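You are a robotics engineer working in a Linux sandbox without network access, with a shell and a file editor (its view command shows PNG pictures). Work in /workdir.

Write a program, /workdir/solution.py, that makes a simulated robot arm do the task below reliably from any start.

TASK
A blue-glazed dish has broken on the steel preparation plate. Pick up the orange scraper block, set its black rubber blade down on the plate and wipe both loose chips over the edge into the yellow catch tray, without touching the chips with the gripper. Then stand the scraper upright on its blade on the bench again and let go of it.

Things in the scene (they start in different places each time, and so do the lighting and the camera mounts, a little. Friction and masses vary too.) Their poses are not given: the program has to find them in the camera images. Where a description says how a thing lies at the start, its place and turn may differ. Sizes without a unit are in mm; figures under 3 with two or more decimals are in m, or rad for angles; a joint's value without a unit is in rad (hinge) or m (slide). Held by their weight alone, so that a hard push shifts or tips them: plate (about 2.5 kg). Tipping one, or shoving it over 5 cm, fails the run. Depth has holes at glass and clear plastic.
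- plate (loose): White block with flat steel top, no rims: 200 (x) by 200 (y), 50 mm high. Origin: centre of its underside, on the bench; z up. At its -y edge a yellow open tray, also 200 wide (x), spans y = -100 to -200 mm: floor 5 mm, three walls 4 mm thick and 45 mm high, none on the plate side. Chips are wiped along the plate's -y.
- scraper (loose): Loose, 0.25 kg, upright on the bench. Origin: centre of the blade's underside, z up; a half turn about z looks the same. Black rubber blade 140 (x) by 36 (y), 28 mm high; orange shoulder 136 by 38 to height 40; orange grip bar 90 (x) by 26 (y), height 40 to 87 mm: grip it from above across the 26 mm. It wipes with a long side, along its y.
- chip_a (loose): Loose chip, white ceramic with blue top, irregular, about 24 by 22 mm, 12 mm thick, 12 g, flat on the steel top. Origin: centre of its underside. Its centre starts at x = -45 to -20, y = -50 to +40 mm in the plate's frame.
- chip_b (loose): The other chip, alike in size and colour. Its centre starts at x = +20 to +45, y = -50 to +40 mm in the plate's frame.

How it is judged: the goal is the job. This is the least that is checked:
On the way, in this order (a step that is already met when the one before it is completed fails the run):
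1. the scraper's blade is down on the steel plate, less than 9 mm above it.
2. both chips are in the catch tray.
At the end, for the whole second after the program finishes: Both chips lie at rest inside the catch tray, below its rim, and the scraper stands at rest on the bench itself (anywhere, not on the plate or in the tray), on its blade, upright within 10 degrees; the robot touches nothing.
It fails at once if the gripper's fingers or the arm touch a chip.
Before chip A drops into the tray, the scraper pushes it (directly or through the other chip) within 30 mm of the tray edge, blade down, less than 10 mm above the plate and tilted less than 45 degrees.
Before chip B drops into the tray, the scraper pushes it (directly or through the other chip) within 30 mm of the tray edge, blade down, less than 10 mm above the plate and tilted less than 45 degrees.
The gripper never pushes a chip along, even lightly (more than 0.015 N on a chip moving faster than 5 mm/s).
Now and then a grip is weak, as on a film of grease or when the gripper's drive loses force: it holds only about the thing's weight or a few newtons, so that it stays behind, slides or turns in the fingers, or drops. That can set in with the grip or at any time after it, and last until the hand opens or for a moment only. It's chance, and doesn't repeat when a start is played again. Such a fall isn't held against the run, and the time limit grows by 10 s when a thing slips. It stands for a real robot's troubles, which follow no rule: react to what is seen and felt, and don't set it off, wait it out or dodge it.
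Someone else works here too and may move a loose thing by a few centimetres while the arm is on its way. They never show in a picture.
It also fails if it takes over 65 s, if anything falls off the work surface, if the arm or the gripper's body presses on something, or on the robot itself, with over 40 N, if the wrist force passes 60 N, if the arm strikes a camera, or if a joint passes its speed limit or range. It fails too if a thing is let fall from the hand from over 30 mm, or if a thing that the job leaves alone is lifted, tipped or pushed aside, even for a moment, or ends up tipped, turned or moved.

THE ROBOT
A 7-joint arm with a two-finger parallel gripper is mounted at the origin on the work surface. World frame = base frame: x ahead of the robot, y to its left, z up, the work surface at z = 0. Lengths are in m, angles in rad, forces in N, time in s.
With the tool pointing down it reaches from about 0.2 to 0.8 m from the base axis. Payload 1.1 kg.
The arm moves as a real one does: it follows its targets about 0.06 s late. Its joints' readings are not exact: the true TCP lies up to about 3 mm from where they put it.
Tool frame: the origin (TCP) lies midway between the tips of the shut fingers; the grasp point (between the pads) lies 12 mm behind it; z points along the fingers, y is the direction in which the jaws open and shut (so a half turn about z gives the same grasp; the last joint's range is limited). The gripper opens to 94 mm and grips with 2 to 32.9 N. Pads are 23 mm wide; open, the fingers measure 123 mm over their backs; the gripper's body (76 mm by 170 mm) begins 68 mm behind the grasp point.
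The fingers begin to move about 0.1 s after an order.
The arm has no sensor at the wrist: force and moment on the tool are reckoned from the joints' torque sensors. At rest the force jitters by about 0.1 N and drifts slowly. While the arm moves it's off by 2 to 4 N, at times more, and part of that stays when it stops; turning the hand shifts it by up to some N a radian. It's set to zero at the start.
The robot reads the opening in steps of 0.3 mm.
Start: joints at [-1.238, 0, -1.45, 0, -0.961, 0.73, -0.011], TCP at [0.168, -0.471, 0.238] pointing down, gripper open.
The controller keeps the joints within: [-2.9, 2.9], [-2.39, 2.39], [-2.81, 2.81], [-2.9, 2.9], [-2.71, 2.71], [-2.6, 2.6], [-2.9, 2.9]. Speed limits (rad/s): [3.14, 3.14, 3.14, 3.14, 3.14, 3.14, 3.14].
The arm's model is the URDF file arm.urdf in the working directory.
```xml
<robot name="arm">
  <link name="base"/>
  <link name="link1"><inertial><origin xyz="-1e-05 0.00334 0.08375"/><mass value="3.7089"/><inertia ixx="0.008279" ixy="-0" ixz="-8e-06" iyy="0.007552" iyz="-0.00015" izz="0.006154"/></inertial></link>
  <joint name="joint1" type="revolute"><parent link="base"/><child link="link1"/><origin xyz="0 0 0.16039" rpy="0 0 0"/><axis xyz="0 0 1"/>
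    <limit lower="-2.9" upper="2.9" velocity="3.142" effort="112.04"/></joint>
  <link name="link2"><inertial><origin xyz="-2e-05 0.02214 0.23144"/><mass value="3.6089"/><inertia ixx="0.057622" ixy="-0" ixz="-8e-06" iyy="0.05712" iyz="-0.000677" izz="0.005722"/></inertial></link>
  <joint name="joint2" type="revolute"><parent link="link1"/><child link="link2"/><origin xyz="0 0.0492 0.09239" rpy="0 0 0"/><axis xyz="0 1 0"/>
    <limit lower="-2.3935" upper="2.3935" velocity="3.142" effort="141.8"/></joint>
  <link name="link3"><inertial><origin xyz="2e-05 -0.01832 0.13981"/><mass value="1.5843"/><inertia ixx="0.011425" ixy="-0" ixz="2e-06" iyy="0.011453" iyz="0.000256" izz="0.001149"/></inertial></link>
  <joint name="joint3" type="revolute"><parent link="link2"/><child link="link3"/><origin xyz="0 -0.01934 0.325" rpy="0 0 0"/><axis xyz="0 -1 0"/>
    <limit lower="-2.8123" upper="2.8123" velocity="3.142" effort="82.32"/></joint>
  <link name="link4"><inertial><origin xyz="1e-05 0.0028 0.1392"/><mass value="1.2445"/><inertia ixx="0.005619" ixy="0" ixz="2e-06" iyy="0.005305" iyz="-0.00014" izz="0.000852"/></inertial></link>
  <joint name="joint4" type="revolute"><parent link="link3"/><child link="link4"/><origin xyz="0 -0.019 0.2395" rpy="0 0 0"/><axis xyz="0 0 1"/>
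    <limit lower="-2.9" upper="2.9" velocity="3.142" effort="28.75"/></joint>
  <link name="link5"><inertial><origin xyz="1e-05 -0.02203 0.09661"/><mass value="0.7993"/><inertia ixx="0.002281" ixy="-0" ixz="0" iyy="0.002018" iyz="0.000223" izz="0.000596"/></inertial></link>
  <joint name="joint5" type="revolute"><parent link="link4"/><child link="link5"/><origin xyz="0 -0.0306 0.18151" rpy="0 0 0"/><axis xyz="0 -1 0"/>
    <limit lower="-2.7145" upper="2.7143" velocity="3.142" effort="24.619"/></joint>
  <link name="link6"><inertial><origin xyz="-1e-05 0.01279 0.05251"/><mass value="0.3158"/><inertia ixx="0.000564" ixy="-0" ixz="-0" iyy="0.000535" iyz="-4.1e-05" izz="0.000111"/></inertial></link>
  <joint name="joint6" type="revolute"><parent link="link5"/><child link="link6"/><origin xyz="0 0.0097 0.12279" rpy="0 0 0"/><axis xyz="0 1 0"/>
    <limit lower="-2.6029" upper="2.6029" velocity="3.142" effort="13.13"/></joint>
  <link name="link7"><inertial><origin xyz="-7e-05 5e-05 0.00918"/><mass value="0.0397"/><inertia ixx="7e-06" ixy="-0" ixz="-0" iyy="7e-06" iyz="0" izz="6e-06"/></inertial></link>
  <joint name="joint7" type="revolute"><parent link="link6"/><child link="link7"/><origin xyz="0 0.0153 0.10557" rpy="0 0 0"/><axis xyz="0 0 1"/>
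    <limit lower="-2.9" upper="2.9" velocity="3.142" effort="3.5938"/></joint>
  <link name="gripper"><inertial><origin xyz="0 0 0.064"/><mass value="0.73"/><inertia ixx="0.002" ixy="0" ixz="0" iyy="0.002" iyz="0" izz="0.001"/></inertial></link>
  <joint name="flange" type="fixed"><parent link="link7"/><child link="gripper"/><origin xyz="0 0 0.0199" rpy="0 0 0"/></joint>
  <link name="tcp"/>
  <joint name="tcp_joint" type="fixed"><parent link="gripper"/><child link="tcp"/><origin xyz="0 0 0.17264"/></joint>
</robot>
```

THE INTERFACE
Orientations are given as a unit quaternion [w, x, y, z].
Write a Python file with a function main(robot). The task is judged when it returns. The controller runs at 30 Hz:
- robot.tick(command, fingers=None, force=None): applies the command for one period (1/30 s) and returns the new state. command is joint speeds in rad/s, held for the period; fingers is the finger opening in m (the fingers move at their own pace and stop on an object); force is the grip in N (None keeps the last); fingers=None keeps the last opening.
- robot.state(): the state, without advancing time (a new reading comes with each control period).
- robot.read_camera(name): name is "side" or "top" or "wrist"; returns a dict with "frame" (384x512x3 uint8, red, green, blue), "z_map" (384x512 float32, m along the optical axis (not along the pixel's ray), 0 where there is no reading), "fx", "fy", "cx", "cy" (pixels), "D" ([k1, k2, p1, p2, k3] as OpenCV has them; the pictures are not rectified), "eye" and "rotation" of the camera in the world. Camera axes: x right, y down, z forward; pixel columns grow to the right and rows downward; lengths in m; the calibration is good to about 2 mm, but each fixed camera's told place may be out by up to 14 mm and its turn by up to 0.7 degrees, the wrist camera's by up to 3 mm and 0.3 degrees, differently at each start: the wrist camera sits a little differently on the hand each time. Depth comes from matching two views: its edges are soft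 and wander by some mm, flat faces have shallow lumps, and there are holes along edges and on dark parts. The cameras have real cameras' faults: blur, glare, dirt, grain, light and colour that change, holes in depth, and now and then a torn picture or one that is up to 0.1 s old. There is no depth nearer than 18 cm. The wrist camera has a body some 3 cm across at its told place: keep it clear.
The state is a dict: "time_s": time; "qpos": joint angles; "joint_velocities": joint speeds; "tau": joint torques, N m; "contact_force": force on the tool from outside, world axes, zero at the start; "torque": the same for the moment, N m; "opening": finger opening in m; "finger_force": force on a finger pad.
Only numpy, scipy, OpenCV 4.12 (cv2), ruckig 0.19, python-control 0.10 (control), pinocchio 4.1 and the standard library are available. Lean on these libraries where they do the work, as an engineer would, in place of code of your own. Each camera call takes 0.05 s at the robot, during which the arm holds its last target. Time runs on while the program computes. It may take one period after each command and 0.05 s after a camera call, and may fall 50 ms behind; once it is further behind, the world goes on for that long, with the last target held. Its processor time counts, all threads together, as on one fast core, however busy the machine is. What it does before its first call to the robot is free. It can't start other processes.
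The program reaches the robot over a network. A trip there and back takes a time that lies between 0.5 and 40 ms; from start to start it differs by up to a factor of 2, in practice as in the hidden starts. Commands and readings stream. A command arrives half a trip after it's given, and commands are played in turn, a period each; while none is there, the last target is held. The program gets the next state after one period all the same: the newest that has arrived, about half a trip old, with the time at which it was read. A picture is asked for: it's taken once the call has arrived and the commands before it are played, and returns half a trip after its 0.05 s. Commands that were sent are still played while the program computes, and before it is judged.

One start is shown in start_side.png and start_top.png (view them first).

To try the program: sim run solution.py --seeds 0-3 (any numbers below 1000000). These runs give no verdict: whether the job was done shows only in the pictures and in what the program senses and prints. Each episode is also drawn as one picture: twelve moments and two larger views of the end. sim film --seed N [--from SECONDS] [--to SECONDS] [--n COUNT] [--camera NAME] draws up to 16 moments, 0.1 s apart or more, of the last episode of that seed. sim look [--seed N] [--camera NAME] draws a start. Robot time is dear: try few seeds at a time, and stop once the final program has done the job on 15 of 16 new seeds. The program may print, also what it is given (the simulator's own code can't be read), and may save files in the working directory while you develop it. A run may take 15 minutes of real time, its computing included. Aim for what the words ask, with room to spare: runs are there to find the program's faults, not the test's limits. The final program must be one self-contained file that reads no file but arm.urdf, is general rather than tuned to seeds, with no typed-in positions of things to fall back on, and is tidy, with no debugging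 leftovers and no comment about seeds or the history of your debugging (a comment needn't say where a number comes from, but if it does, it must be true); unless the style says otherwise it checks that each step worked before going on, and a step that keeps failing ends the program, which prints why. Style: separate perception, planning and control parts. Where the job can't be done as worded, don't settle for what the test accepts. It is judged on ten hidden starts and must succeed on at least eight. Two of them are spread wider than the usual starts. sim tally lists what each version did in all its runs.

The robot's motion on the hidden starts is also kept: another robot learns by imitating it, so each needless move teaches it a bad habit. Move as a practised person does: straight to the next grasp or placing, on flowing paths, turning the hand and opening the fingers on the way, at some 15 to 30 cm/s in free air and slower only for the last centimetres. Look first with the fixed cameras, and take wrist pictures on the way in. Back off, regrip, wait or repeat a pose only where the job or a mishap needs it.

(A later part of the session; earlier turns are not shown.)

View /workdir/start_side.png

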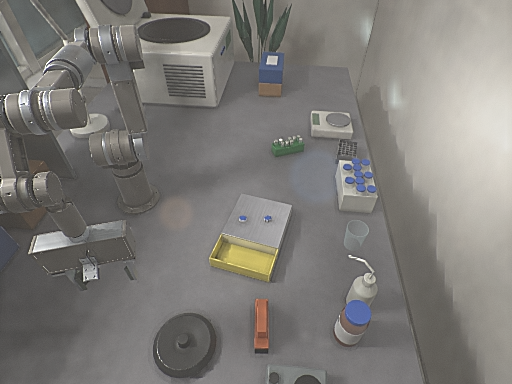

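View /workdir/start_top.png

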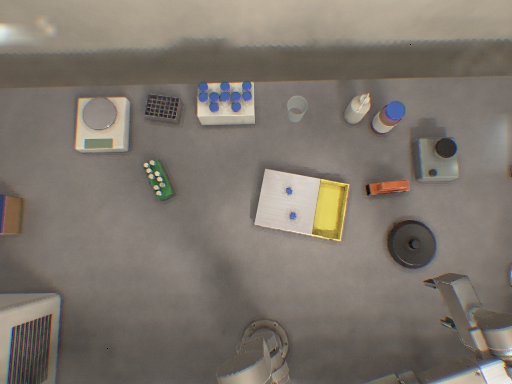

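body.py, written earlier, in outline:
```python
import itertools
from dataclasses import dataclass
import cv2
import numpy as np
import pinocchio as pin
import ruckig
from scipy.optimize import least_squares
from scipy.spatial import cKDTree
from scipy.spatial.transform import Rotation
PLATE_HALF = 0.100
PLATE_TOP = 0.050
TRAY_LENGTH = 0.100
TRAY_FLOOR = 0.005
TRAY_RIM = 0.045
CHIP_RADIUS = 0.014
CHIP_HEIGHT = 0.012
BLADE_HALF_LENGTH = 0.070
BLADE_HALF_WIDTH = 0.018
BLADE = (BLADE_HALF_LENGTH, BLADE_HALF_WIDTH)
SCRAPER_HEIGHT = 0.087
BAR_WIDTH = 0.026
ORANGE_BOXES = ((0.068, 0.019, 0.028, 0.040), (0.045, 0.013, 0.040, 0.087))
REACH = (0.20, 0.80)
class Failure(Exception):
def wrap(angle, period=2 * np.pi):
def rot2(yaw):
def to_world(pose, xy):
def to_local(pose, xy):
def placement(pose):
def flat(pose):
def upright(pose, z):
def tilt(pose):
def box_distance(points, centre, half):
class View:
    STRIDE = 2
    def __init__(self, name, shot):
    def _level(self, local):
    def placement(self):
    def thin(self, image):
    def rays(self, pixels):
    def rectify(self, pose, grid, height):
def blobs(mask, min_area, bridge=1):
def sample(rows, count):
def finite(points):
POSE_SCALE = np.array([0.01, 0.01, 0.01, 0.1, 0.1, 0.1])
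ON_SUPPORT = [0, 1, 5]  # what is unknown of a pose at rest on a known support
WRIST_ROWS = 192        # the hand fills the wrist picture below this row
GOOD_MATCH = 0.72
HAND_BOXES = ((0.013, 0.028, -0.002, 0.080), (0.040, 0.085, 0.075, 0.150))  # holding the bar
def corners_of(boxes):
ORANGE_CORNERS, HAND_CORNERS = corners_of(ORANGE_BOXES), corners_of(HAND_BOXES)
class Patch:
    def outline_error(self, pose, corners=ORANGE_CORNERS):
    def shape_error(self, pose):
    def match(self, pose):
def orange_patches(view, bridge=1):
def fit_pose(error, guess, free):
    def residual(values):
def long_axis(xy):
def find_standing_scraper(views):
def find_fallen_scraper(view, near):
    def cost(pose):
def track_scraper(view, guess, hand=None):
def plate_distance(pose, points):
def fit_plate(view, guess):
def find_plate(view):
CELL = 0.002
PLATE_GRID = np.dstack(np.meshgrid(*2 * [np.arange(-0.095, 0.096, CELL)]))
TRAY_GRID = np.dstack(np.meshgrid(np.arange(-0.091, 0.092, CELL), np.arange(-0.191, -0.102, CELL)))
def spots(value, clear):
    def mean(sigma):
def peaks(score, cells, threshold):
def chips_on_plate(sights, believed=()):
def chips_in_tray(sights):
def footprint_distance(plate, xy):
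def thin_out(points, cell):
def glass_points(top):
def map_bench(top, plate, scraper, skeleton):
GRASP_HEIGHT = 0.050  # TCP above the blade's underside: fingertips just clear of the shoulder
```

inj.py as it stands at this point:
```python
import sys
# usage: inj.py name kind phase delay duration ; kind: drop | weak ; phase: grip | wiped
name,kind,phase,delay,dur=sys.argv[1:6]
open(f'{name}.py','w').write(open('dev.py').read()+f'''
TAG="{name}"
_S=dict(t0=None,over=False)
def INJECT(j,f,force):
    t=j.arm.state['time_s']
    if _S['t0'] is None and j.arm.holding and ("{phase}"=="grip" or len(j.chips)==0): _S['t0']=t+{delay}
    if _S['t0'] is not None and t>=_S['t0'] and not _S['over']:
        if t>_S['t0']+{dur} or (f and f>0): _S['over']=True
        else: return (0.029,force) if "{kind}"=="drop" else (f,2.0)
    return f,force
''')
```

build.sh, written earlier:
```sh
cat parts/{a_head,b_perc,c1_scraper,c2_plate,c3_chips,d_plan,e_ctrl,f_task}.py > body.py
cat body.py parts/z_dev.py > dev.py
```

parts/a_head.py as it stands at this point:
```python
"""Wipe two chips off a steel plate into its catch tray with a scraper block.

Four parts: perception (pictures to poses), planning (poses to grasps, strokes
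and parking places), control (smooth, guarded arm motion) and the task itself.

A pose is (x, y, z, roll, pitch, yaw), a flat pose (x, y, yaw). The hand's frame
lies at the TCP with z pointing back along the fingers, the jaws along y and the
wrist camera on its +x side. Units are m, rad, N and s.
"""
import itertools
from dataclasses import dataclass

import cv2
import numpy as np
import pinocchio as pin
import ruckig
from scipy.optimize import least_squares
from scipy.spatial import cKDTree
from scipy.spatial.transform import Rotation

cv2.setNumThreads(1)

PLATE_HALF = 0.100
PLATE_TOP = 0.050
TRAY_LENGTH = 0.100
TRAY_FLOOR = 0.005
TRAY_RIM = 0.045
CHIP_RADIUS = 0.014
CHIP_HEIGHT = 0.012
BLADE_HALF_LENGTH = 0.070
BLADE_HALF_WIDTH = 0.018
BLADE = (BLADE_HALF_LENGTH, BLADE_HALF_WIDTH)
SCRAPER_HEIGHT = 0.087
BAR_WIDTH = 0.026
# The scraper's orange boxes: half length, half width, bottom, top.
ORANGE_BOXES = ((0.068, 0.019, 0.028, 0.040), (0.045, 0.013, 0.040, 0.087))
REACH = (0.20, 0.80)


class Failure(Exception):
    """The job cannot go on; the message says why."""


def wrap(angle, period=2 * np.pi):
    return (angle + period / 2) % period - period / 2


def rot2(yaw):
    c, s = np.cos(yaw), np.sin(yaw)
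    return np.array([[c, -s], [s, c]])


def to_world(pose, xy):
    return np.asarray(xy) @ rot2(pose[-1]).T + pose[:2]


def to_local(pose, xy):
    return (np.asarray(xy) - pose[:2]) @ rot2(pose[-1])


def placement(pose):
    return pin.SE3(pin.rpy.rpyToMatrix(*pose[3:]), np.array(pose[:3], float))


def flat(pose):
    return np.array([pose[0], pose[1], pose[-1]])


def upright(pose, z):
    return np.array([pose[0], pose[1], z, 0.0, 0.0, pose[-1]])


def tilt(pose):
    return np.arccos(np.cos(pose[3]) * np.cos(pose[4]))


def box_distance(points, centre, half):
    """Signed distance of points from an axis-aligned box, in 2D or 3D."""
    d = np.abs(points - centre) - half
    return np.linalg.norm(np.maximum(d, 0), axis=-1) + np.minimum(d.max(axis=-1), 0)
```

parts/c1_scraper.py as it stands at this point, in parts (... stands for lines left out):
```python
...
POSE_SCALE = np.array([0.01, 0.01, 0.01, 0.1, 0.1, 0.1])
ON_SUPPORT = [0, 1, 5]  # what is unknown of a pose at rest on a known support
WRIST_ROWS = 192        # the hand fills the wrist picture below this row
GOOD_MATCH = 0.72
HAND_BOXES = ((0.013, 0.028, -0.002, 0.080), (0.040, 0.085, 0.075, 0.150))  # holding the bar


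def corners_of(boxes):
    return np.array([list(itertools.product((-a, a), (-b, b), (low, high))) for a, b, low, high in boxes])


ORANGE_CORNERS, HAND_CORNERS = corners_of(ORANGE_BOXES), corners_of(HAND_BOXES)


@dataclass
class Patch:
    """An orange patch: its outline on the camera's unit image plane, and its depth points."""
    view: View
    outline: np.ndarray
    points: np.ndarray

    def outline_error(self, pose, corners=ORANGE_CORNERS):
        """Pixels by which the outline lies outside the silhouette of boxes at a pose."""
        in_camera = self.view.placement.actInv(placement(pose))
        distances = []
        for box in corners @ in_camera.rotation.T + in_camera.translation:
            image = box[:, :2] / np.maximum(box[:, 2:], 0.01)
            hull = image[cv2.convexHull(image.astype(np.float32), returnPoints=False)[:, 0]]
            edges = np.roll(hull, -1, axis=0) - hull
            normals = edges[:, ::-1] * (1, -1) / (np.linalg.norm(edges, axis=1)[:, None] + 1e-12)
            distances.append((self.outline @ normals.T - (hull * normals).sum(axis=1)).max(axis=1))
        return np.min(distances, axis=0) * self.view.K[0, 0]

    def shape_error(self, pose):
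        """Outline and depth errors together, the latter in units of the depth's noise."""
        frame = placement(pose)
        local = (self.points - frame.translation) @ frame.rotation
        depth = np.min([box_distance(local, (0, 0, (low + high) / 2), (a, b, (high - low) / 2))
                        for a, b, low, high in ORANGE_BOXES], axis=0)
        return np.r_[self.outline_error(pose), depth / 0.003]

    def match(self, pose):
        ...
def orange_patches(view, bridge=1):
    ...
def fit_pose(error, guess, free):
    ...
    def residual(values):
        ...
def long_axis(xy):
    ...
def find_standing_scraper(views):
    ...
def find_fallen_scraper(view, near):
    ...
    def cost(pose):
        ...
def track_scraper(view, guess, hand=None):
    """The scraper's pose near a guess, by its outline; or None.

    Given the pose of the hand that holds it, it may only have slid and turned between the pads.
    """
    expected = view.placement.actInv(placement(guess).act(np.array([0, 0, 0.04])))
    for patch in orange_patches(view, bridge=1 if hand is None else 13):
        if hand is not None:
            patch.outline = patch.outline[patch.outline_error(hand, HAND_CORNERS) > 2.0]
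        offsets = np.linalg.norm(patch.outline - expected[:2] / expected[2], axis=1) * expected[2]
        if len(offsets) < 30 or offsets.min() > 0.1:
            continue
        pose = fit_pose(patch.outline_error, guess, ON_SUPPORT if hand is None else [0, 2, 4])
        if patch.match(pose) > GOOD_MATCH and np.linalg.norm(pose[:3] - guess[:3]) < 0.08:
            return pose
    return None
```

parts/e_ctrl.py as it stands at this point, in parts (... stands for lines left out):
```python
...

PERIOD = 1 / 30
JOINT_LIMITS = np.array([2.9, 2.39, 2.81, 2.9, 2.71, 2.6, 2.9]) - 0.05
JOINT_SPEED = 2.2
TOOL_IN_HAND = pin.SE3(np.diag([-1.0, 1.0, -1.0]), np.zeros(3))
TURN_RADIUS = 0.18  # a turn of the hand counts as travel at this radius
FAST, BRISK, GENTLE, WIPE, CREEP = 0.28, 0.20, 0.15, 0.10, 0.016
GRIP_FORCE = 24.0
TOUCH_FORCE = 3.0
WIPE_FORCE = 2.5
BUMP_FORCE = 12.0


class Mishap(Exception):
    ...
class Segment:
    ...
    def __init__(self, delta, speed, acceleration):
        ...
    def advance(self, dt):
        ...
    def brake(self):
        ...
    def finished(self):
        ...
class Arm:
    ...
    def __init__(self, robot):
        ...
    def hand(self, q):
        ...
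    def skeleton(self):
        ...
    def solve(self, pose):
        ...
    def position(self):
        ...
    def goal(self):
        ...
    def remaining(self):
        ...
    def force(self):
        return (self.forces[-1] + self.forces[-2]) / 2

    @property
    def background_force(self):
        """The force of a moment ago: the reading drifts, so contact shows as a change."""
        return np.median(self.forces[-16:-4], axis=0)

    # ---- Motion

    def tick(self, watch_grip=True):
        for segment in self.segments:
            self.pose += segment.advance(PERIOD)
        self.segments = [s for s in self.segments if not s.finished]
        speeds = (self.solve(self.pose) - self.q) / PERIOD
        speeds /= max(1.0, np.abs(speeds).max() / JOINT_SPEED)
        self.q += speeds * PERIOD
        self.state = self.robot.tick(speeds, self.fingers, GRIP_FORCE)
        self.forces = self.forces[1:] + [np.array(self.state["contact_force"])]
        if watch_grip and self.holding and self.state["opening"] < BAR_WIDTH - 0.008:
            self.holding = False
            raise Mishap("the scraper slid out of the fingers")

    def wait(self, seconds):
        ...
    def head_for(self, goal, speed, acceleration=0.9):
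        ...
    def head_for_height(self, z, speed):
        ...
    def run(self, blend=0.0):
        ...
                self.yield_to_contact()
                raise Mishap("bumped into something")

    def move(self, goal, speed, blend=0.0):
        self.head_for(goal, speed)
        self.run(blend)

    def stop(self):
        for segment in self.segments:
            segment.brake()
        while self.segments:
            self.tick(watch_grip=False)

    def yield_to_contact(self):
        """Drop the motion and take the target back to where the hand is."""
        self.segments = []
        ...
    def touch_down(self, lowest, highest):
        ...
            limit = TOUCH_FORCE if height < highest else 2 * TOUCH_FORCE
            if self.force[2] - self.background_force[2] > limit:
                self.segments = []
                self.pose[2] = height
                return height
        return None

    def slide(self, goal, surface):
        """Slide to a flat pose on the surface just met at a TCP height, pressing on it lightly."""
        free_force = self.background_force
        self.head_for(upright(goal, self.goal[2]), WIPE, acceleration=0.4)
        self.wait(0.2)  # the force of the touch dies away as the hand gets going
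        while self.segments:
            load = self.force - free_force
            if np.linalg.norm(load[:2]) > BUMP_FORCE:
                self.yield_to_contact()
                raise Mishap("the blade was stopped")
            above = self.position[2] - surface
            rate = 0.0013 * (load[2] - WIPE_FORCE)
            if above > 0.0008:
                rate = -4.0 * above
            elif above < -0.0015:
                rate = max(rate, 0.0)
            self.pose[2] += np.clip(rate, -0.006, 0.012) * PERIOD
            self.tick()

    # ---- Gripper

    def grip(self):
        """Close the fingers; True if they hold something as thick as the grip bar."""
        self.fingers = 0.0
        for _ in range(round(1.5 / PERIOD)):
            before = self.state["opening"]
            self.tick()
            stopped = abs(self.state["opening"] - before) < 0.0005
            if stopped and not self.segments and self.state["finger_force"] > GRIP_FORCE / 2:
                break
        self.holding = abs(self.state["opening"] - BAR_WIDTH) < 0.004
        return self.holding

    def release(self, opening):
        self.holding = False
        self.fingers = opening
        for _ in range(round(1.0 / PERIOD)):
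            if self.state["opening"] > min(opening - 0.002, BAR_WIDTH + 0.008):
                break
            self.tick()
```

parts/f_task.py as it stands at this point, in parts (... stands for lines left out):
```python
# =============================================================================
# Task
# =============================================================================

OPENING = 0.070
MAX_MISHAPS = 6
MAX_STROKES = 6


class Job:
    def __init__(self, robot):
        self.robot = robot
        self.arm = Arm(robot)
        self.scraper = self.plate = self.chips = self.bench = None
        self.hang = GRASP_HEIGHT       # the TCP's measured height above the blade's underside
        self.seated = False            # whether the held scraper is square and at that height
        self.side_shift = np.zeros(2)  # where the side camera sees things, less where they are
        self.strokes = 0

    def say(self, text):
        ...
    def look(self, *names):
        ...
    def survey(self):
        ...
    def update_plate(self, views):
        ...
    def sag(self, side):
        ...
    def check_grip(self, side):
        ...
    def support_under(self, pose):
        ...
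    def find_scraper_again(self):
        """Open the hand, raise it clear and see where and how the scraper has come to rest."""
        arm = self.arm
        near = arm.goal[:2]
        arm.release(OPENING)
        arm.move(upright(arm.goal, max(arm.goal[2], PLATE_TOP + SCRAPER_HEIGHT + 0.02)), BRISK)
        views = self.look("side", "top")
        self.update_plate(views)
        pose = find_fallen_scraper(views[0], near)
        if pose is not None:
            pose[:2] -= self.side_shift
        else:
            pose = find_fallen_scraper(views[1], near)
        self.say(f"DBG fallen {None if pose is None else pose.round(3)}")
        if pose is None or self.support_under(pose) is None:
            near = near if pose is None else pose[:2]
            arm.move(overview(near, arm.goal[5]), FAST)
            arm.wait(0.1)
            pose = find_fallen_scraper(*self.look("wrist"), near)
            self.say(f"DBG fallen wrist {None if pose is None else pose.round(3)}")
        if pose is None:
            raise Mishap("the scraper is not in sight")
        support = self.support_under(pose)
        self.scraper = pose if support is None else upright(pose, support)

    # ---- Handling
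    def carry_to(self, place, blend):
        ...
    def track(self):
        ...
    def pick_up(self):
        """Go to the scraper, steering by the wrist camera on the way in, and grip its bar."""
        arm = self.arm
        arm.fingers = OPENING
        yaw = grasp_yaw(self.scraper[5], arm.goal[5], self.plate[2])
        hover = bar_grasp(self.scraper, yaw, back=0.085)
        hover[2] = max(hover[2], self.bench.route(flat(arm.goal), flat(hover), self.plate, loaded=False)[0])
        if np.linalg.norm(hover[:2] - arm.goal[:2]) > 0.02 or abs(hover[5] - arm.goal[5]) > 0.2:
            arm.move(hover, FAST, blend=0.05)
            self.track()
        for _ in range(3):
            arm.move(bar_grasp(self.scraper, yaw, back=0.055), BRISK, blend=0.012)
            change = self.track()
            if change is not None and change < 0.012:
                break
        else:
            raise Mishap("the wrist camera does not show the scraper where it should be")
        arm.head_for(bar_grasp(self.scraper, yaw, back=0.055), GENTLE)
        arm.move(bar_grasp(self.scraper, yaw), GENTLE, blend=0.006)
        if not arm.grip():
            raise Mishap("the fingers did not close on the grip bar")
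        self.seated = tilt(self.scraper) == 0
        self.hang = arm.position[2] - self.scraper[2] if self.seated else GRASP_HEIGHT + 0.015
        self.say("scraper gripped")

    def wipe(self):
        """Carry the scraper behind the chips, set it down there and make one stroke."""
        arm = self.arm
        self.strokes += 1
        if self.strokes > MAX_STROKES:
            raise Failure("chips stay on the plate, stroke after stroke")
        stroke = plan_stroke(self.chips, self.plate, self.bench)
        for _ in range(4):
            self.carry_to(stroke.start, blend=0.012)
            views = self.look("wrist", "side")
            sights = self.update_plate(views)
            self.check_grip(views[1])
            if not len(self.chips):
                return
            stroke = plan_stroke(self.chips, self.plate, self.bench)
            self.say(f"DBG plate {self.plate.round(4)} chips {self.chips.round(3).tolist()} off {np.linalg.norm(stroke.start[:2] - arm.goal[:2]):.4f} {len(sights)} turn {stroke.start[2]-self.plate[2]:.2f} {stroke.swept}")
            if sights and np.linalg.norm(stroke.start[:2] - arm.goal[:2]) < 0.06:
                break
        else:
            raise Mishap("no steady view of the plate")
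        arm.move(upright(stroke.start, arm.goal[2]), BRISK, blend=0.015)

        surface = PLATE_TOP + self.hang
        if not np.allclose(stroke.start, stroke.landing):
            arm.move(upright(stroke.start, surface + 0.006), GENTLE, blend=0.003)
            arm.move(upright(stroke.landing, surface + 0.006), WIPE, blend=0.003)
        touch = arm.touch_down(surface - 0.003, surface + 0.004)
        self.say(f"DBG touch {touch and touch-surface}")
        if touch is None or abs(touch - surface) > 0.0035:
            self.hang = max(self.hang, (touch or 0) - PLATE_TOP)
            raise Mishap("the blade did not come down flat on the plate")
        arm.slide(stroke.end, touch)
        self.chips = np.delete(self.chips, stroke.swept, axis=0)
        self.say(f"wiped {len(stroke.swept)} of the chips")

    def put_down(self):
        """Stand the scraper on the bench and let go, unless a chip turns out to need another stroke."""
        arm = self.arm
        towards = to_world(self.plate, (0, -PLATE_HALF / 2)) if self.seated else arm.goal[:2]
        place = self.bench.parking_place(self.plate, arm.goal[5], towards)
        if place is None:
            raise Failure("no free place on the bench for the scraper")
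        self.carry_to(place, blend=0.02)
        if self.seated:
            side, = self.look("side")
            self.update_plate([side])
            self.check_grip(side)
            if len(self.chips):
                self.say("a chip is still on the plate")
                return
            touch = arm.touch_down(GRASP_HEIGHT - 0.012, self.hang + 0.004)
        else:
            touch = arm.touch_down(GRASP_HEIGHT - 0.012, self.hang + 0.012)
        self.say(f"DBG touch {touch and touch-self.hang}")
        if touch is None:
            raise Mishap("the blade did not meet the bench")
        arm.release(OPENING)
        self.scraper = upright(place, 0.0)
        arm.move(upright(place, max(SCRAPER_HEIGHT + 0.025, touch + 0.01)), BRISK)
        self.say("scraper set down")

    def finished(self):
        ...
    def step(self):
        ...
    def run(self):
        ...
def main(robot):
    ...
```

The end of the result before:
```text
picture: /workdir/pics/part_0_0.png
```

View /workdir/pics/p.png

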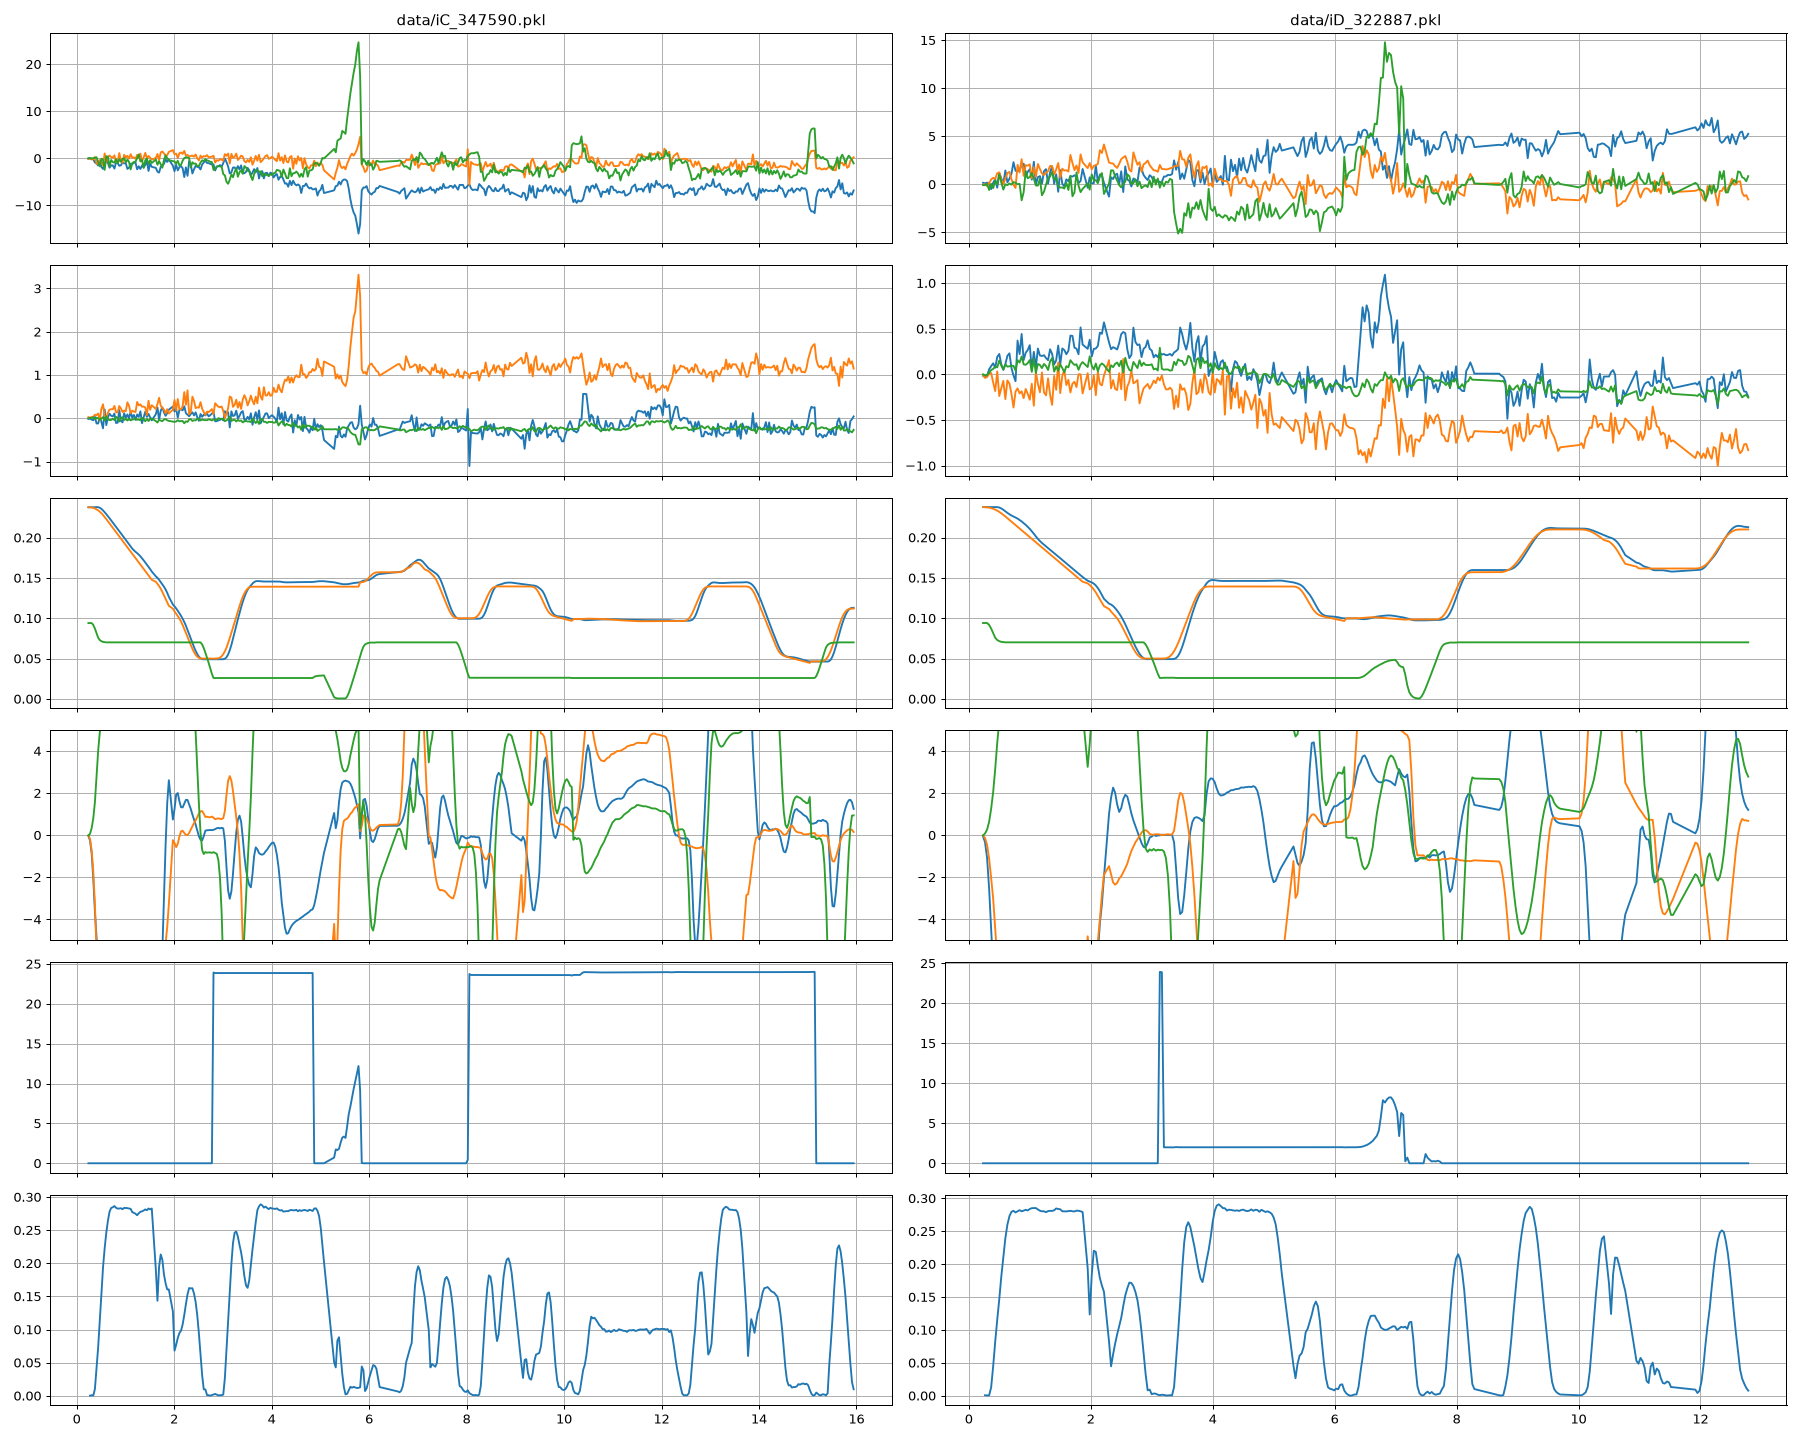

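```bash
cd /workdir; cat > t5.py <<'E'
import pickle,sys,time
from body import *
T=[]
for f,ts in (('data/iD_322887.pkl',(8.3,9.7,11.6,12.8)),('data/iB_314975.pkl',(5.5,6.9)),('data/iC_347590.pkl',(6.2,)),('data/iA_314975.pkl',(5.0,))):
    log,pics=pickle.load(open(f,'rb'))[:2]
    for t in ts:
        n,_,s,st,pose=min([p for p in pics if p[0]!='top'],key=lambda p:abs(p[3]['time_s']-t-.03))
        v=View(n,s);t0=time.time();P=find_fallen_scraper(v,pose[:2]);print(f,n,t,None if P is None else P.round(3),round(time.time()-t0,2))
        if P is None: continue
        pt=orange_patches(v,7)[0];print('   match',pt.match(P),np.log1p(pt.shape_error(P)**2).mean())
        im=cv2.resize(s['frame'][...,::-1],None,fx=4,fy=4)
        pr=lambda X:(cv2.projectPoints((X-v.eye)@v.R,np.zeros(3),np.zeros(3),v.K,v.D)[0][:,0]*4+1.5).astype(int)
        M=placement(P)
        for b in ORANGE_CORNERS: cv2.polylines(im,[cv2.convexHull(pr(b@M.rotation.T+M.translation))],True,(255,0,0))
        cv2.drawContours(im,cv2.findContours(cv2.resize(v.orange.astype('u1'),None,fx=4,fy=4,interpolation=0),0,1)[0],-1,(0,255,0))
        u=pr(M.act(np.array([0,0,.04]))[None])[0];T.append(np.pad(im,((250,250),(250,250),(0,0)))[u[1]:u[1]+500,u[0]:u[0]+500])
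while len(T)%4:T.append(T[0]*0)
cv2.imwrite('pics/a.png',np.vstack([np.hstack(T[i:i+4]) for i in range(0,len(T),4)]))
E
OMP_NUM_THREADS=1 python3 t5.py
```

View /workdir/pics/a.png

```text
data/iD_322887.pkl side 8.3 [ 0.593  0.062  0.094  1.914 -0.062  0.072] 0.17
   match 0.8899082568807339 0.7221923700046068
data/iD_322887.pkl wrist 9.7 [ 0.601  0.023  0.048 -0.054  0.14  -3.141] 0.2
   match 0.71875 1.1811740866876987
data/iD_322887.pkl side 11.6 [ 0.596  0.065  0.092 -1.881  0.098 -3.136] 0.15
   match 0.93 0.5312642393901883
data/iD_322887.pkl wrist 12.8 [ 0.596  0.074  0.087 -1.813  0.094 -3.12 ] 0.17
   match 0.625 1.0434523142490306
data/iB_314975.pkl side 5.5 [ 0.477 -0.091  0.024  0.021  0.346  3.096] 0.17
   match 0.9801980198019802 0.3635852320838057
data/iB_314975.pkl wrist 6.9 [ 0.481 -0.091  0.028 -0.015  0.329  3.07 ] 0.18
   match 1.0 0.32663912869005857
data/iC_347590.pkl side 6.2 [ 0.517  0.139  0.055  0.067 -0.07   2.746] 0.14
   match 1.0 0.42067028291296116
data/iA_314975.pkl side 5.0 [ 0.502 -0.217 -0.001  0.028 -0.009  0.054] 0.13
   match 1.0 0.3516249074344589
```

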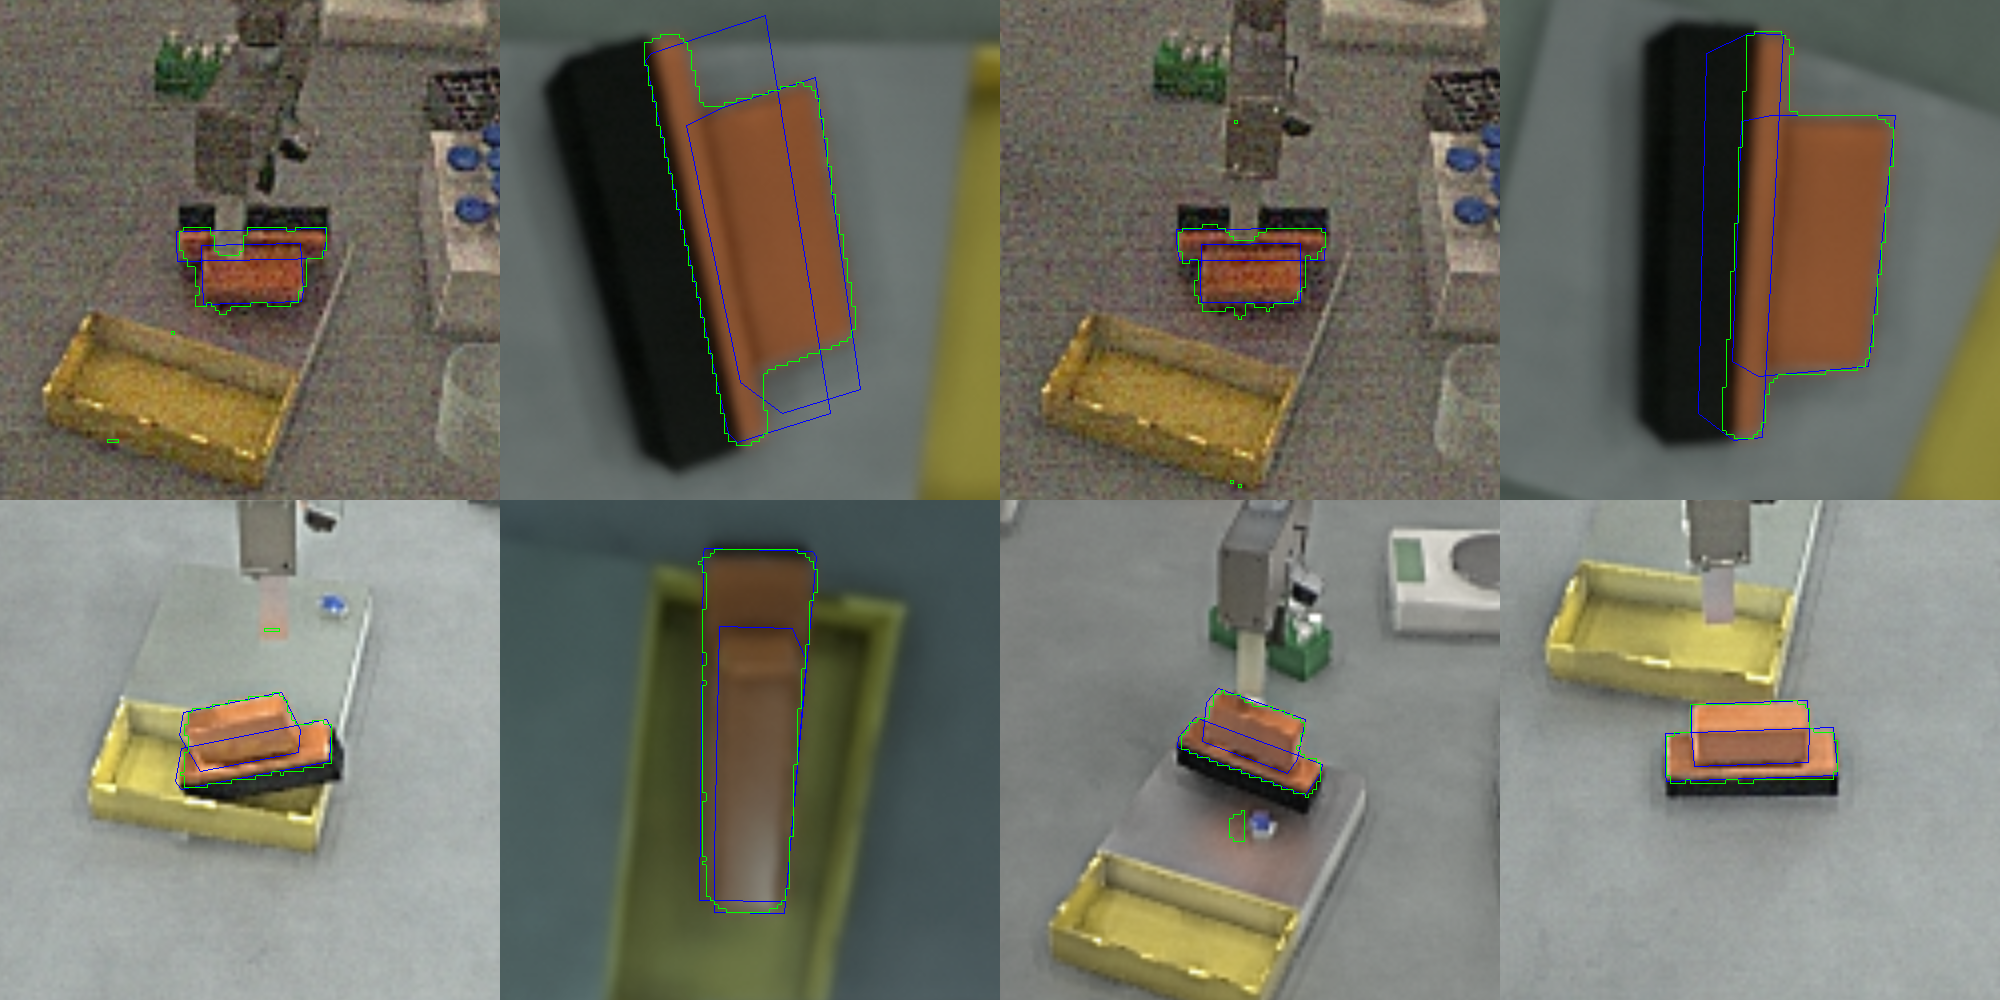

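```bash
cd /workdir; cat > ed.py <<'E'
def sub(f,*pairs):
    s=open('parts/'+f).read()
    for a,b in pairs:
        assert s.count(a)==1,(f,a,s.count(a))
        s=s.replace(a,b)
    open('parts/'+f,'w').write(s)
def between(f,a,b,new):
    s=open('parts/'+f).read();i=s.index(a);j=s.index(b,i)
    open('parts/'+f,'w').write(s[:i]+new+s[j:])
E
python3 - <<'E'
from ed import *
sub('a_head.py',('''# The scraper's orange boxes: half length, half width, bottom, top.
''','''# The scraper as boxes: half length, half width, bottom, top.
BLADE_BOX = (*BLADE, 0.0, 0.028)
'''))
sub('c1_scraper.py',("ORANGE_CORNERS, HAND_CORNERS = corners_of(ORANGE_BOXES), corners_of(HAND_BOXES)","ORANGE_CORNERS, BLADE_CORNERS, HAND_CORNERS = map(corners_of, (ORANGE_BOXES, [BLADE_BOX], HAND_BOXES))"),
("def outline_error(self, pose, corners=ORANGE_CORNERS):","def outside(self, corners, pose):"),
("    def shape_error(",'''    def outline_error(self, pose):
        error = self.outside(ORANGE_CORNERS, pose)
        if placement(pose).actInv(self.view.eye)[2] < BLADE_BOX[3]:  # the blade is in front
            error = np.maximum(error, -self.outside(BLADE_CORNERS, pose))
        return error

    def shape_error('''),
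("patch.outline_error(hand, HAND_CORNERS)","patch.outside(HAND_CORNERS, hand)"),
("in_camera = self.view.placement.actInv(placement(pose))","in_camera = self.view.placement.actInv(placement(pose))"))
sub('e_ctrl.py',('''        if watch_grip and self.holding and self.state["opening"] < BAR_WIDTH - 0.008:
            self.holding = False
''','''        if watch_grip and self.holding and self.state["opening"] < BAR_WIDTH - 0.006:
            self.holding = False
            self.fingers = OPENING
            self.stop(rise=0.025)
'''),
('''    def stop(self):
        for segment in self.segments:
            segment.brake()
''','''    def stop(self, rise=0.0):
        for segment in self.segments:
            segment.brake()
        if rise:
            self.segments.append(Segment(np.array([0, 0, rise, 0, 0, 0]), BRISK, 1.5))
'''),
("GRIP_FORCE = 24.0","OPENING = 0.070\nGRIP_FORCE = 24.0"),
('''    # ---- Motion
''','''    @property
    def grip_firm(self):
        """False when the drive has lost its force or the bar is prying the fingers apart."""
        return self.state["finger_force"] > GRIP_FORCE / 2 and abs(self.state["opening"] - BAR_WIDTH) < 0.002

    # ---- Motion
'''),
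('''    def slide(self, goal, surface):
        """Slide to a flat pose on the surface just met at a TCP height, pressing on it lightly."""
        free_force = self.background_force
        self.head_for(upright(goal, self.goal[2]), WIPE, acceleration=0.4)
        self.wait(0.2)  # the force of the touch dies away as the hand gets going
        while self.segments:
''','''    def slide(self, goal, surface, free_force):
        """Slide to a flat pose on a surface met at a TCP height, pressing on it lightly.

        Stops short and returns False if the grip gives way.
        """
        self.head_for(upright(goal, self.goal[2]), WIPE, acceleration=0.4)
        settled = self.state["time_s"] + 0.2  # the force of the touch dies away as the hand gets going
        while self.segments:
            if not self.grip_firm:
                self.yield_to_contact()
                return False
'''),
('''            self.pose[2] += np.clip(rate, -0.006, 0.012) * PERIOD
            self.tick()
''','''            if self.state["time_s"] > settled:
                self.pose[2] += np.clip(rate, -0.006, 0.012) * PERIOD
            self.tick()
        return self.grip_firm
'''))
between('e_ctrl.py','    def grip(self)','    def release','''    def grip(self, width=BAR_WIDTH):
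        """Close the fingers; True if they stop on something of this width."""
        self.fingers = 0.0
        at_rest = 0
        for _ in range(round(2.0 / PERIOD)):
            before = self.state["opening"]
            self.tick()
            stopped = abs(self.state["opening"] - before) < 0.0004 and not self.segments
            at_rest = at_rest + 1 if stopped else 0
            if at_rest >= (1 if self.state["finger_force"] > GRIP_FORCE / 2 else 8):
                break
        self.holding = abs(self.state["opening"] - width) < 0.004
        return self.holding

''')
sub('f_task.py',("OPENING = 0.070\n",""),
('''        if not arm.grip():
            raise Mishap("the fingers did not close on the grip bar")
        self.seated = tilt(self.scraper) == 0
        self.hang = arm.position[2] - self.scraper[2] if self.seated else GRASP_HEIGHT + 0.015
        self.say("scraper gripped")
''','''        self.grip_bar()
        self.say("scraper gripped")

    def grip_bar(self):
        """Close on the bar, and afresh if the drive gives too little force."""
        arm = self.arm
        for _ in range(3):
            if not arm.grip():
                raise Mishap("the fingers did not close on the grip bar")
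            if arm.grip_firm:
                self.seated = tilt(self.scraper) == 0
                self.hang = arm.position[2] - self.scraper[2] if self.seated else GRASP_HEIGHT + 0.015
                return
            self.say("the grip is weak")
            arm.release(OPENING)
        raise Mishap("the grip stays weak")

    def regrip_on_plate(self):
        """Let the scraper settle flat where it stands on the plate, and take it again."""
        arm = self.arm
        if np.abs(to_local(self.plate, arm.position[:2])).max() > PLATE_HALF - 0.005:
            raise Mishap("the grip needs renewing, but the scraper would not stand here")
        self.say("gripping afresh on the plate")
        arm.release(OPENING)
        arm.wait(0.2)
        self.scraper = upright(arm.pose, PLATE_TOP)
        if self.track() is None:
            raise Mishap("the scraper did not stay upright on the plate")
        arm.move(bar_grasp(self.scraper, arm.pose[5]), WIPE, blend=0.002)
        self.grip_bar()
        self.askew = False
'''),
('''        arm.slide(stroke.end, touch)
''','''        free_force = arm.background_force
        if self.askew or not arm.grip_firm:
            self.regrip_on_plate()
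            touch = PLATE_TOP + self.hang
        for _ in range(3):
            if arm.slide(stroke.end, touch, free_force):
                break
            self.regrip_on_plate()
            touch = PLATE_TOP + self.hang
        else:
            raise Mishap("the grip keeps giving way")
'''),
('''        self.side_shift = np.zeros(2) ''','''        self.askew = False             # whether it may have been standing on a chip when gripped
        self.side_shift = np.zeros(2) '''),
('''        self.scraper = pose if support is None else upright(pose, support)
''','''        self.scraper = pose if support is None else upright(pose, support)
        self.askew = bool(support)
'''),
('''        self.scraper = upright(place, 0.0)
''','''        self.scraper, self.askew = upright(place, 0.0), False
'''))
E
bash build.sh; OMP_NUM_THREADS=1 python3 t5.py
python3 inj.py iD weak grip 0.1 99;python3 inj.py iE weak grip 3.8 99; sim run iD.py --seeds 4; sim run iE.py --seeds 4;sim run dev.py --seeds 20-25
```

```text
data/iD_322887.pkl side 8.3 [ 0.593  0.062  0.094  1.914 -0.062  0.072] 0.18
   match 0.8899082568807339 0.7221923700046068
data/iD_322887.pkl wrist 9.7 [ 0.599  0.075  0.087 -1.801  0.07   3.13 ] 0.2
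   match 0.99375 0.23236077725988907
data/iD_322887.pkl side 11.6 [ 0.596  0.065  0.092 -1.881  0.098 -3.136] 0.16
   match 0.93 0.5312642393901883
data/iD_322887.pkl wrist 12.8 [ 0.598  0.075  0.087 -1.795  0.078  3.134] 0.19
   match 0.9875 0.23090152715626253
data/iB_314975.pkl side 5.5 [ 0.477 -0.091  0.024  0.021  0.346  3.096] 0.18
   match 0.9801980198019802 0.3635852320838057
data/iB_314975.pkl wrist 6.9 [ 0.481 -0.091  0.028 -0.015  0.329  3.07 ] 0.19
   match 1.0 0.32663912869005857
data/iC_347590.pkl side 6.2 [ 0.517  0.139  0.055  0.067 -0.07   2.746] 0.19
   match 1.0 0.4206702837364094
data/iA_314975.pkl side 5.0 [ 0.502 -0.217 -0.001  0.028 -0.009  0.054] 0.15
   match 1.0 0.3516249074344589
seed 4: ran (13.82 s, 0.16 s of it while the program computed)
  peaks (forces smoothed over 0.04 s; joint_speed as a share of its limit): {'wrist_N': 11.33, 'joint_speed': 0.27}
  printed:
      0.0 s  DBG [ 0.568 -0.291  0.     0.     0.     1.458] [ 0.576  0.041 -0.306] [[0.051, -0.002], [-0.015, 0.001]]
      1.9 s  DBG seen [-0.0004 -0.0007  0.      0.      0.      0.0323]
      2.2 s  DBG seen [ 0.0031  0.0003  0.      0.      0.     -0.0409]
      3.2 s  scraper gripped
      5.1 s  DBG grip [-0.0033  0.      0.0071  0.      0.0234  0.    ]
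      5.1 s  DBG plate [ 0.5777  0.0391 -0.2949] chips [[0.052, -0.002], [-0.012, 0.001]] off 0.0054 2 turn 0.00 [0, 1]
      6.2 s  DBG touch -0.00011071858044219007
      6.2 s  gripping afresh on the plate
      6.6 s  DBG seen [0.0011 0.0016 0.     0.     0.     0.0131]
      8.9 s  wiped 2 of the chips
     10.3 s  DBG grip [ 0.0017  0.     -0.003   0.      0.055   0.    ]
     11.5 s  DBG touch -2.1339334247319486e-05
     12.4 s  scraper set down
     12.4 s  the plate is clear, the scraper stands on the bench; chips seen in the tray: 2
    322887
seed 4 drawn, picture: /workdir/pics/film_22_4.png
1 run
seed 4: ran (14.02 s, 0.16 s of it while the program computed)
  peaks (forces smoothed over 0.04 s; joint_speed as a share of its limit): {'wrist_N': 10.49, 'joint_speed': 0.27}
  printed:
      0.0 s  DBG [ 0.568 -0.291  0.     0.     0.     1.458] [ 0.576  0.041 -0.306] [[0.051, -0.002], [-0.015, 0.001]]
      1.9 s  DBG seen [-0.0011 -0.0007  0.      0.      0.      0.0355]
      2.2 s  DBG seen [ 0.0032  0.0002  0.      0.      0.     -0.0296]
      3.2 s  scraper gripped
      5.1 s  DBG grip [-0.0046  0.      0.0067  0.      0.0221  0.    ]
      5.1 s  DBG plate [ 0.577   0.0393 -0.2908] chips [[0.053, -0.002], [-0.012, 0.001]] off 0.0045 2 turn 0.00 [0, 1]
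      6.2 s  DBG touch -8.062673991755809e-05
      7.0 s  gripping afresh on the plate
      7.4 s  DBG seen [-0.0011 -0.0036  0.      0.      0.      0.0156]
      9.1 s  wiped 2 of the chips
     10.5 s  DBG grip [-0.0051  0.     -0.0002  0.      0.0123  0.    ]
     11.7 s  DBG touch -0.00020844107462437977
     12.6 s  scraper set down
     12.6 s  the plate is clear, the scraper stands on the bench; chips seen in the tray: 2
    322887
seed 4 drawn, picture: /workdir/pics/film_23_4.png
1 run
seed 20: ran (14.12 s, 0.22 s of it while the program computed)
  peaks (forces smoothed over 0.04 s; joint_speed as a share of its limit): {'wrist_N': 11.54, 'joint_speed': 0.24}; upsets: ['scraper was moved 26 mm at 2.8 s']
  printed:
      0.0 s  DBG [ 0.618  0.274  0.     0.     0.    -3.045] [ 0.498 -0.075  0.025] [[-0.036, -0.07], [-0.011, -0.01]]
      3.4 s  DBG seen [-0.0193  0.0147  0.      0.      0.      0.0146]
      3.8 s  DBG seen [ 0.0007  0.002   0.      0.      0.     -0.0264]
      4.8 s  scraper gripped
      6.7 s  DBG grip [-0.0025  0.     -0.0063  0.     -0.0017  0.    ]
      6.7 s  DBG plate [ 0.4934 -0.0754  0.0134] chips [[-0.036, -0.072], [-0.01, -0.012]] off 0.0048 2 turn 0.00 [0, 1]
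      7.7 s  DBG touch -5.64388067089e-05
      9.3 s  wiped 2 of the chips
     10.5 s  DBG grip [-0.0002  0.     -0.0005  0.     -0.0099  0.    ]
     11.7 s  DBG touch -0.0002123142850079529
     12.6 s  scraper set down
     12.6 s  the plate is clear, the scraper stands on the bench; chips seen in the tray: 2
    356925
seed 21: ran (17.87 s, 0.48 s of it while the program computed)
  peaks (forces smoothed over 0.04 s; joint_speed as a share of its limit): {'wrist_N': 13.3, 'joint_speed': 0.27}
  printed:
      0.0 s  DBG [ 0.608  0.358  0.     0.     0.    -2.91 ] [ 0.469  0.09  -0.299] [[0.049, 0.069], [0.056, -0.04]]
      3.6 s  DBG seen [ 0.0014 -0.0007  0.      0.      0.      0.0251]
      4.0 s  DBG seen [ 0.0016  0.0015  0.      0.      0.     -0.0044]
      4.9 s  scraper gripped
      5.8 s  the scraper slid out of the fingers
      6.2 s  DBG fallen [ 0.61   0.358 -0.003  0.038  0.019 -2.893]
      6.9 s  DBG seen [ 0.0016  0.0008  0.      0.      0.     -0.0031]
      7.9 s  scraper gripped
      9.2 s  DBG grip None
      9.2 s  DBG plate [ 0.4655  0.0855 -0.2878] chips [[0.056, -0.041], [0.05, 0.068]] off 0.0027 2 turn 0.00 [0, 1]
     10.4 s  DBG touch -0.00014645884837603818
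     12.8 s  wiped 2 of the chips
     14.2 s  DBG grip [-0.0081  0.      0.0021  0.      0.0298  0.    ]
     15.4 s  DBG touch -6.46578806053344e-05
     16.3 s  scraper set down
     16.3 s  the plate is clear, the scraper stands on the bench; chips seen in the tray: 2
    355940
seed 22: ran (14.64 s, 0.17 s of it while the program computed)
  peaks (forces smoothed over 0.04 s; joint_speed as a share of its limit): {'wrist_N': 11.7, 'joint_speed': 0.57}
  printed:
      0.0 s  DBG [0.504 0.34  0.    0.    0.    1.502] [0.59  0.105 0.099] [[-0.068, 0.057], [-0.038, -0.01]]
      3.4 s  DBG seen None
      3.8 s  DBG seen [ 0.004   0.0088  0.      0.      0.     -0.0258]
      4.7 s  scraper gripped
      6.5 s  DBG grip [-0.0025  0.     -0.0086  0.     -0.008   0.    ]
      6.5 s  DBG plate [0.5954 0.1082 0.1075] chips [[-0.038, -0.009], [-0.07, 0.057]] off 0.0044 2 turn 0.09 [0, 1]
      7.6 s  DBG touch 6.912207674349136e-05
      9.9 s  wiped 2 of the chips
     11.1 s  DBG grip [-0.0043  0.     -0.0071  0.      0.0212  0.    ]
     12.3 s  DBG touch -8.289722803270227e-05
     13.2 s  scraper set down
     13.2 s  the plate is clear, the scraper stands on the bench; chips seen in the tray: 2
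    323491
seed 23: ran (13.68 s, 0.17 s of it while the program computed)
  peaks (forces smoothed over 0.04 s; joint_speed as a share of its limit): {'wrist_N': 13.9, 'joint_speed': 0.23}; upsets: ['scraper was moved 27 mm at 1.1 s']
  printed:
      0.0 s  DBG [ 0.526 -0.423  0.     0.     0.     2.101] [ 0.495  0.07  -0.279] [[-0.062, 0.022], [0.013, 0.042]]
      1.6 s  DBG seen [0.024  0.0238 0.     0.     0.     0.0112]
      2.0 s  DBG seen [ 0.0009  0.0012  0.      0.      0.     -0.0032]
      3.0 s  scraper gripped
      5.6 s  DBG grip [ 0.0006  0.      0.002   0.     -0.0139  0.    ]
      5.6 s  DBG plate [ 0.4971  0.0787 -0.2985] chips [[-0.062, 0.023], [0.014, 0.044]] off 0.0112 2 turn 0.04 [0, 1]
      6.7 s  DBG touch -2.5766313182101763e-06
      8.9 s  wiped 2 of the chips
     10.1 s  DBG grip [-0.0011  0.     -0.0058  0.      0.0063  0.    ]
     11.3 s  DBG touch 2.2897254548848167e-05
     12.2 s  scraper set down
     12.2 s  the plate is clear, the scraper stands on the bench; chips seen in the tray: 2
    345931
seed 24: ran (13.71 s, 0.23 s of it while the program computed)
  peaks (forces smoothed over 0.04 s; joint_speed as a share of its limit): {'wrist_N': 13.53, 'joint_speed': 0.27}; upsets: ['scraper was moved 35 mm at 1.1 s']
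  printed:
      0.0 s  DBG [ 0.496 -0.375  0.     0.     0.    -3.068] [ 0.587 -0.02   0.013] [[0.05, 0.052], [-0.018, 0.013]]
      1.5 s  DBG seen [-0.0248 -0.0153  0.      0.      0.     -0.0117]
      2.0 s  DBG seen [-0.0012  0.0016  0.      0.      0.     -0.0263]
      2.9 s  scraper gripped
      5.3 s  DBG grip [-0.0003  0.      0.0049  0.     -0.045   0.    ]
      5.3 s  DBG plate [ 0.5918 -0.0326 -0.0007] chips [[0.051, 0.049], [-0.016, 0.011]] off 0.0168 2 turn 0.00 [0, 1]
      6.5 s  DBG touch -0.00038856971056459855
      8.7 s  wiped 2 of the chips
     10.1 s  DBG grip [ 0.0041  0.     -0.0061  0.      0.0131  0.    ]
     11.3 s  DBG touch -0.00041711817187956024
     12.2 s  scraper set down
     12.2 s  the plate is clear, the scraper stands on the bench; chips seen in the tray: 2
    342594
seed 25: ran (12.34 s, 0.17 s of it while the program computed)
  peaks (forces smoothed over 0.04 s; joint_speed as a share of its limit): {'wrist_N': 7.43, 'joint_speed': 0.4}
  printed:
      0.0 s  DBG [ 0.417 -0.468  0.     0.     0.    -2.604] [ 0.443 -0.119 -0.095] [[0.036, 0.0], [-0.042, -0.049]]
      1.4 s  DBG seen [-0.0035 -0.0005  0.      0.      0.     -0.0093]
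      1.8 s  DBG seen [-0.0011 -0.0018  0.      0.      0.      0.0007]
      2.8 s  scraper gripped
      4.8 s  DBG grip [-0.0014  0.      0.007   0.     -0.0013  0.    ]
      4.8 s  DBG plate [ 0.4418 -0.1202 -0.0936] chips [[-0.042, -0.049], [0.036, -0.001]] off 0.0024 2 turn 0.00 [0, 1]
      5.8 s  DBG touch -1.6849827558548802e-05
      7.5 s  wiped 2 of the chips
      8.7 s  DBG grip [-0.0012  0.     -0.0004  0.      0.0317  0.    ]
     10.0 s  DBG touch -0.00015831660154955185
     10.9 s  scraper set down
     10.9 s  the plate is clear, the scraper stands on the bench; chips seen in the tray: 2
    329538
seed 20 drawn, picture: /workdir/pics/film_29_20.png
seed 21 drawn, picture: /workdir/pics/film_29_21.png
seed 22 drawn, picture: /workdir/pics/film_29_22.png
seed 23 drawn, picture: /workdir/pics/film_29_23.png
seed 24 drawn, picture: /workdir/pics/film_29_24.png
seed 25 drawn, picture: /workdir/pics/film_29_25.png
6 run
```

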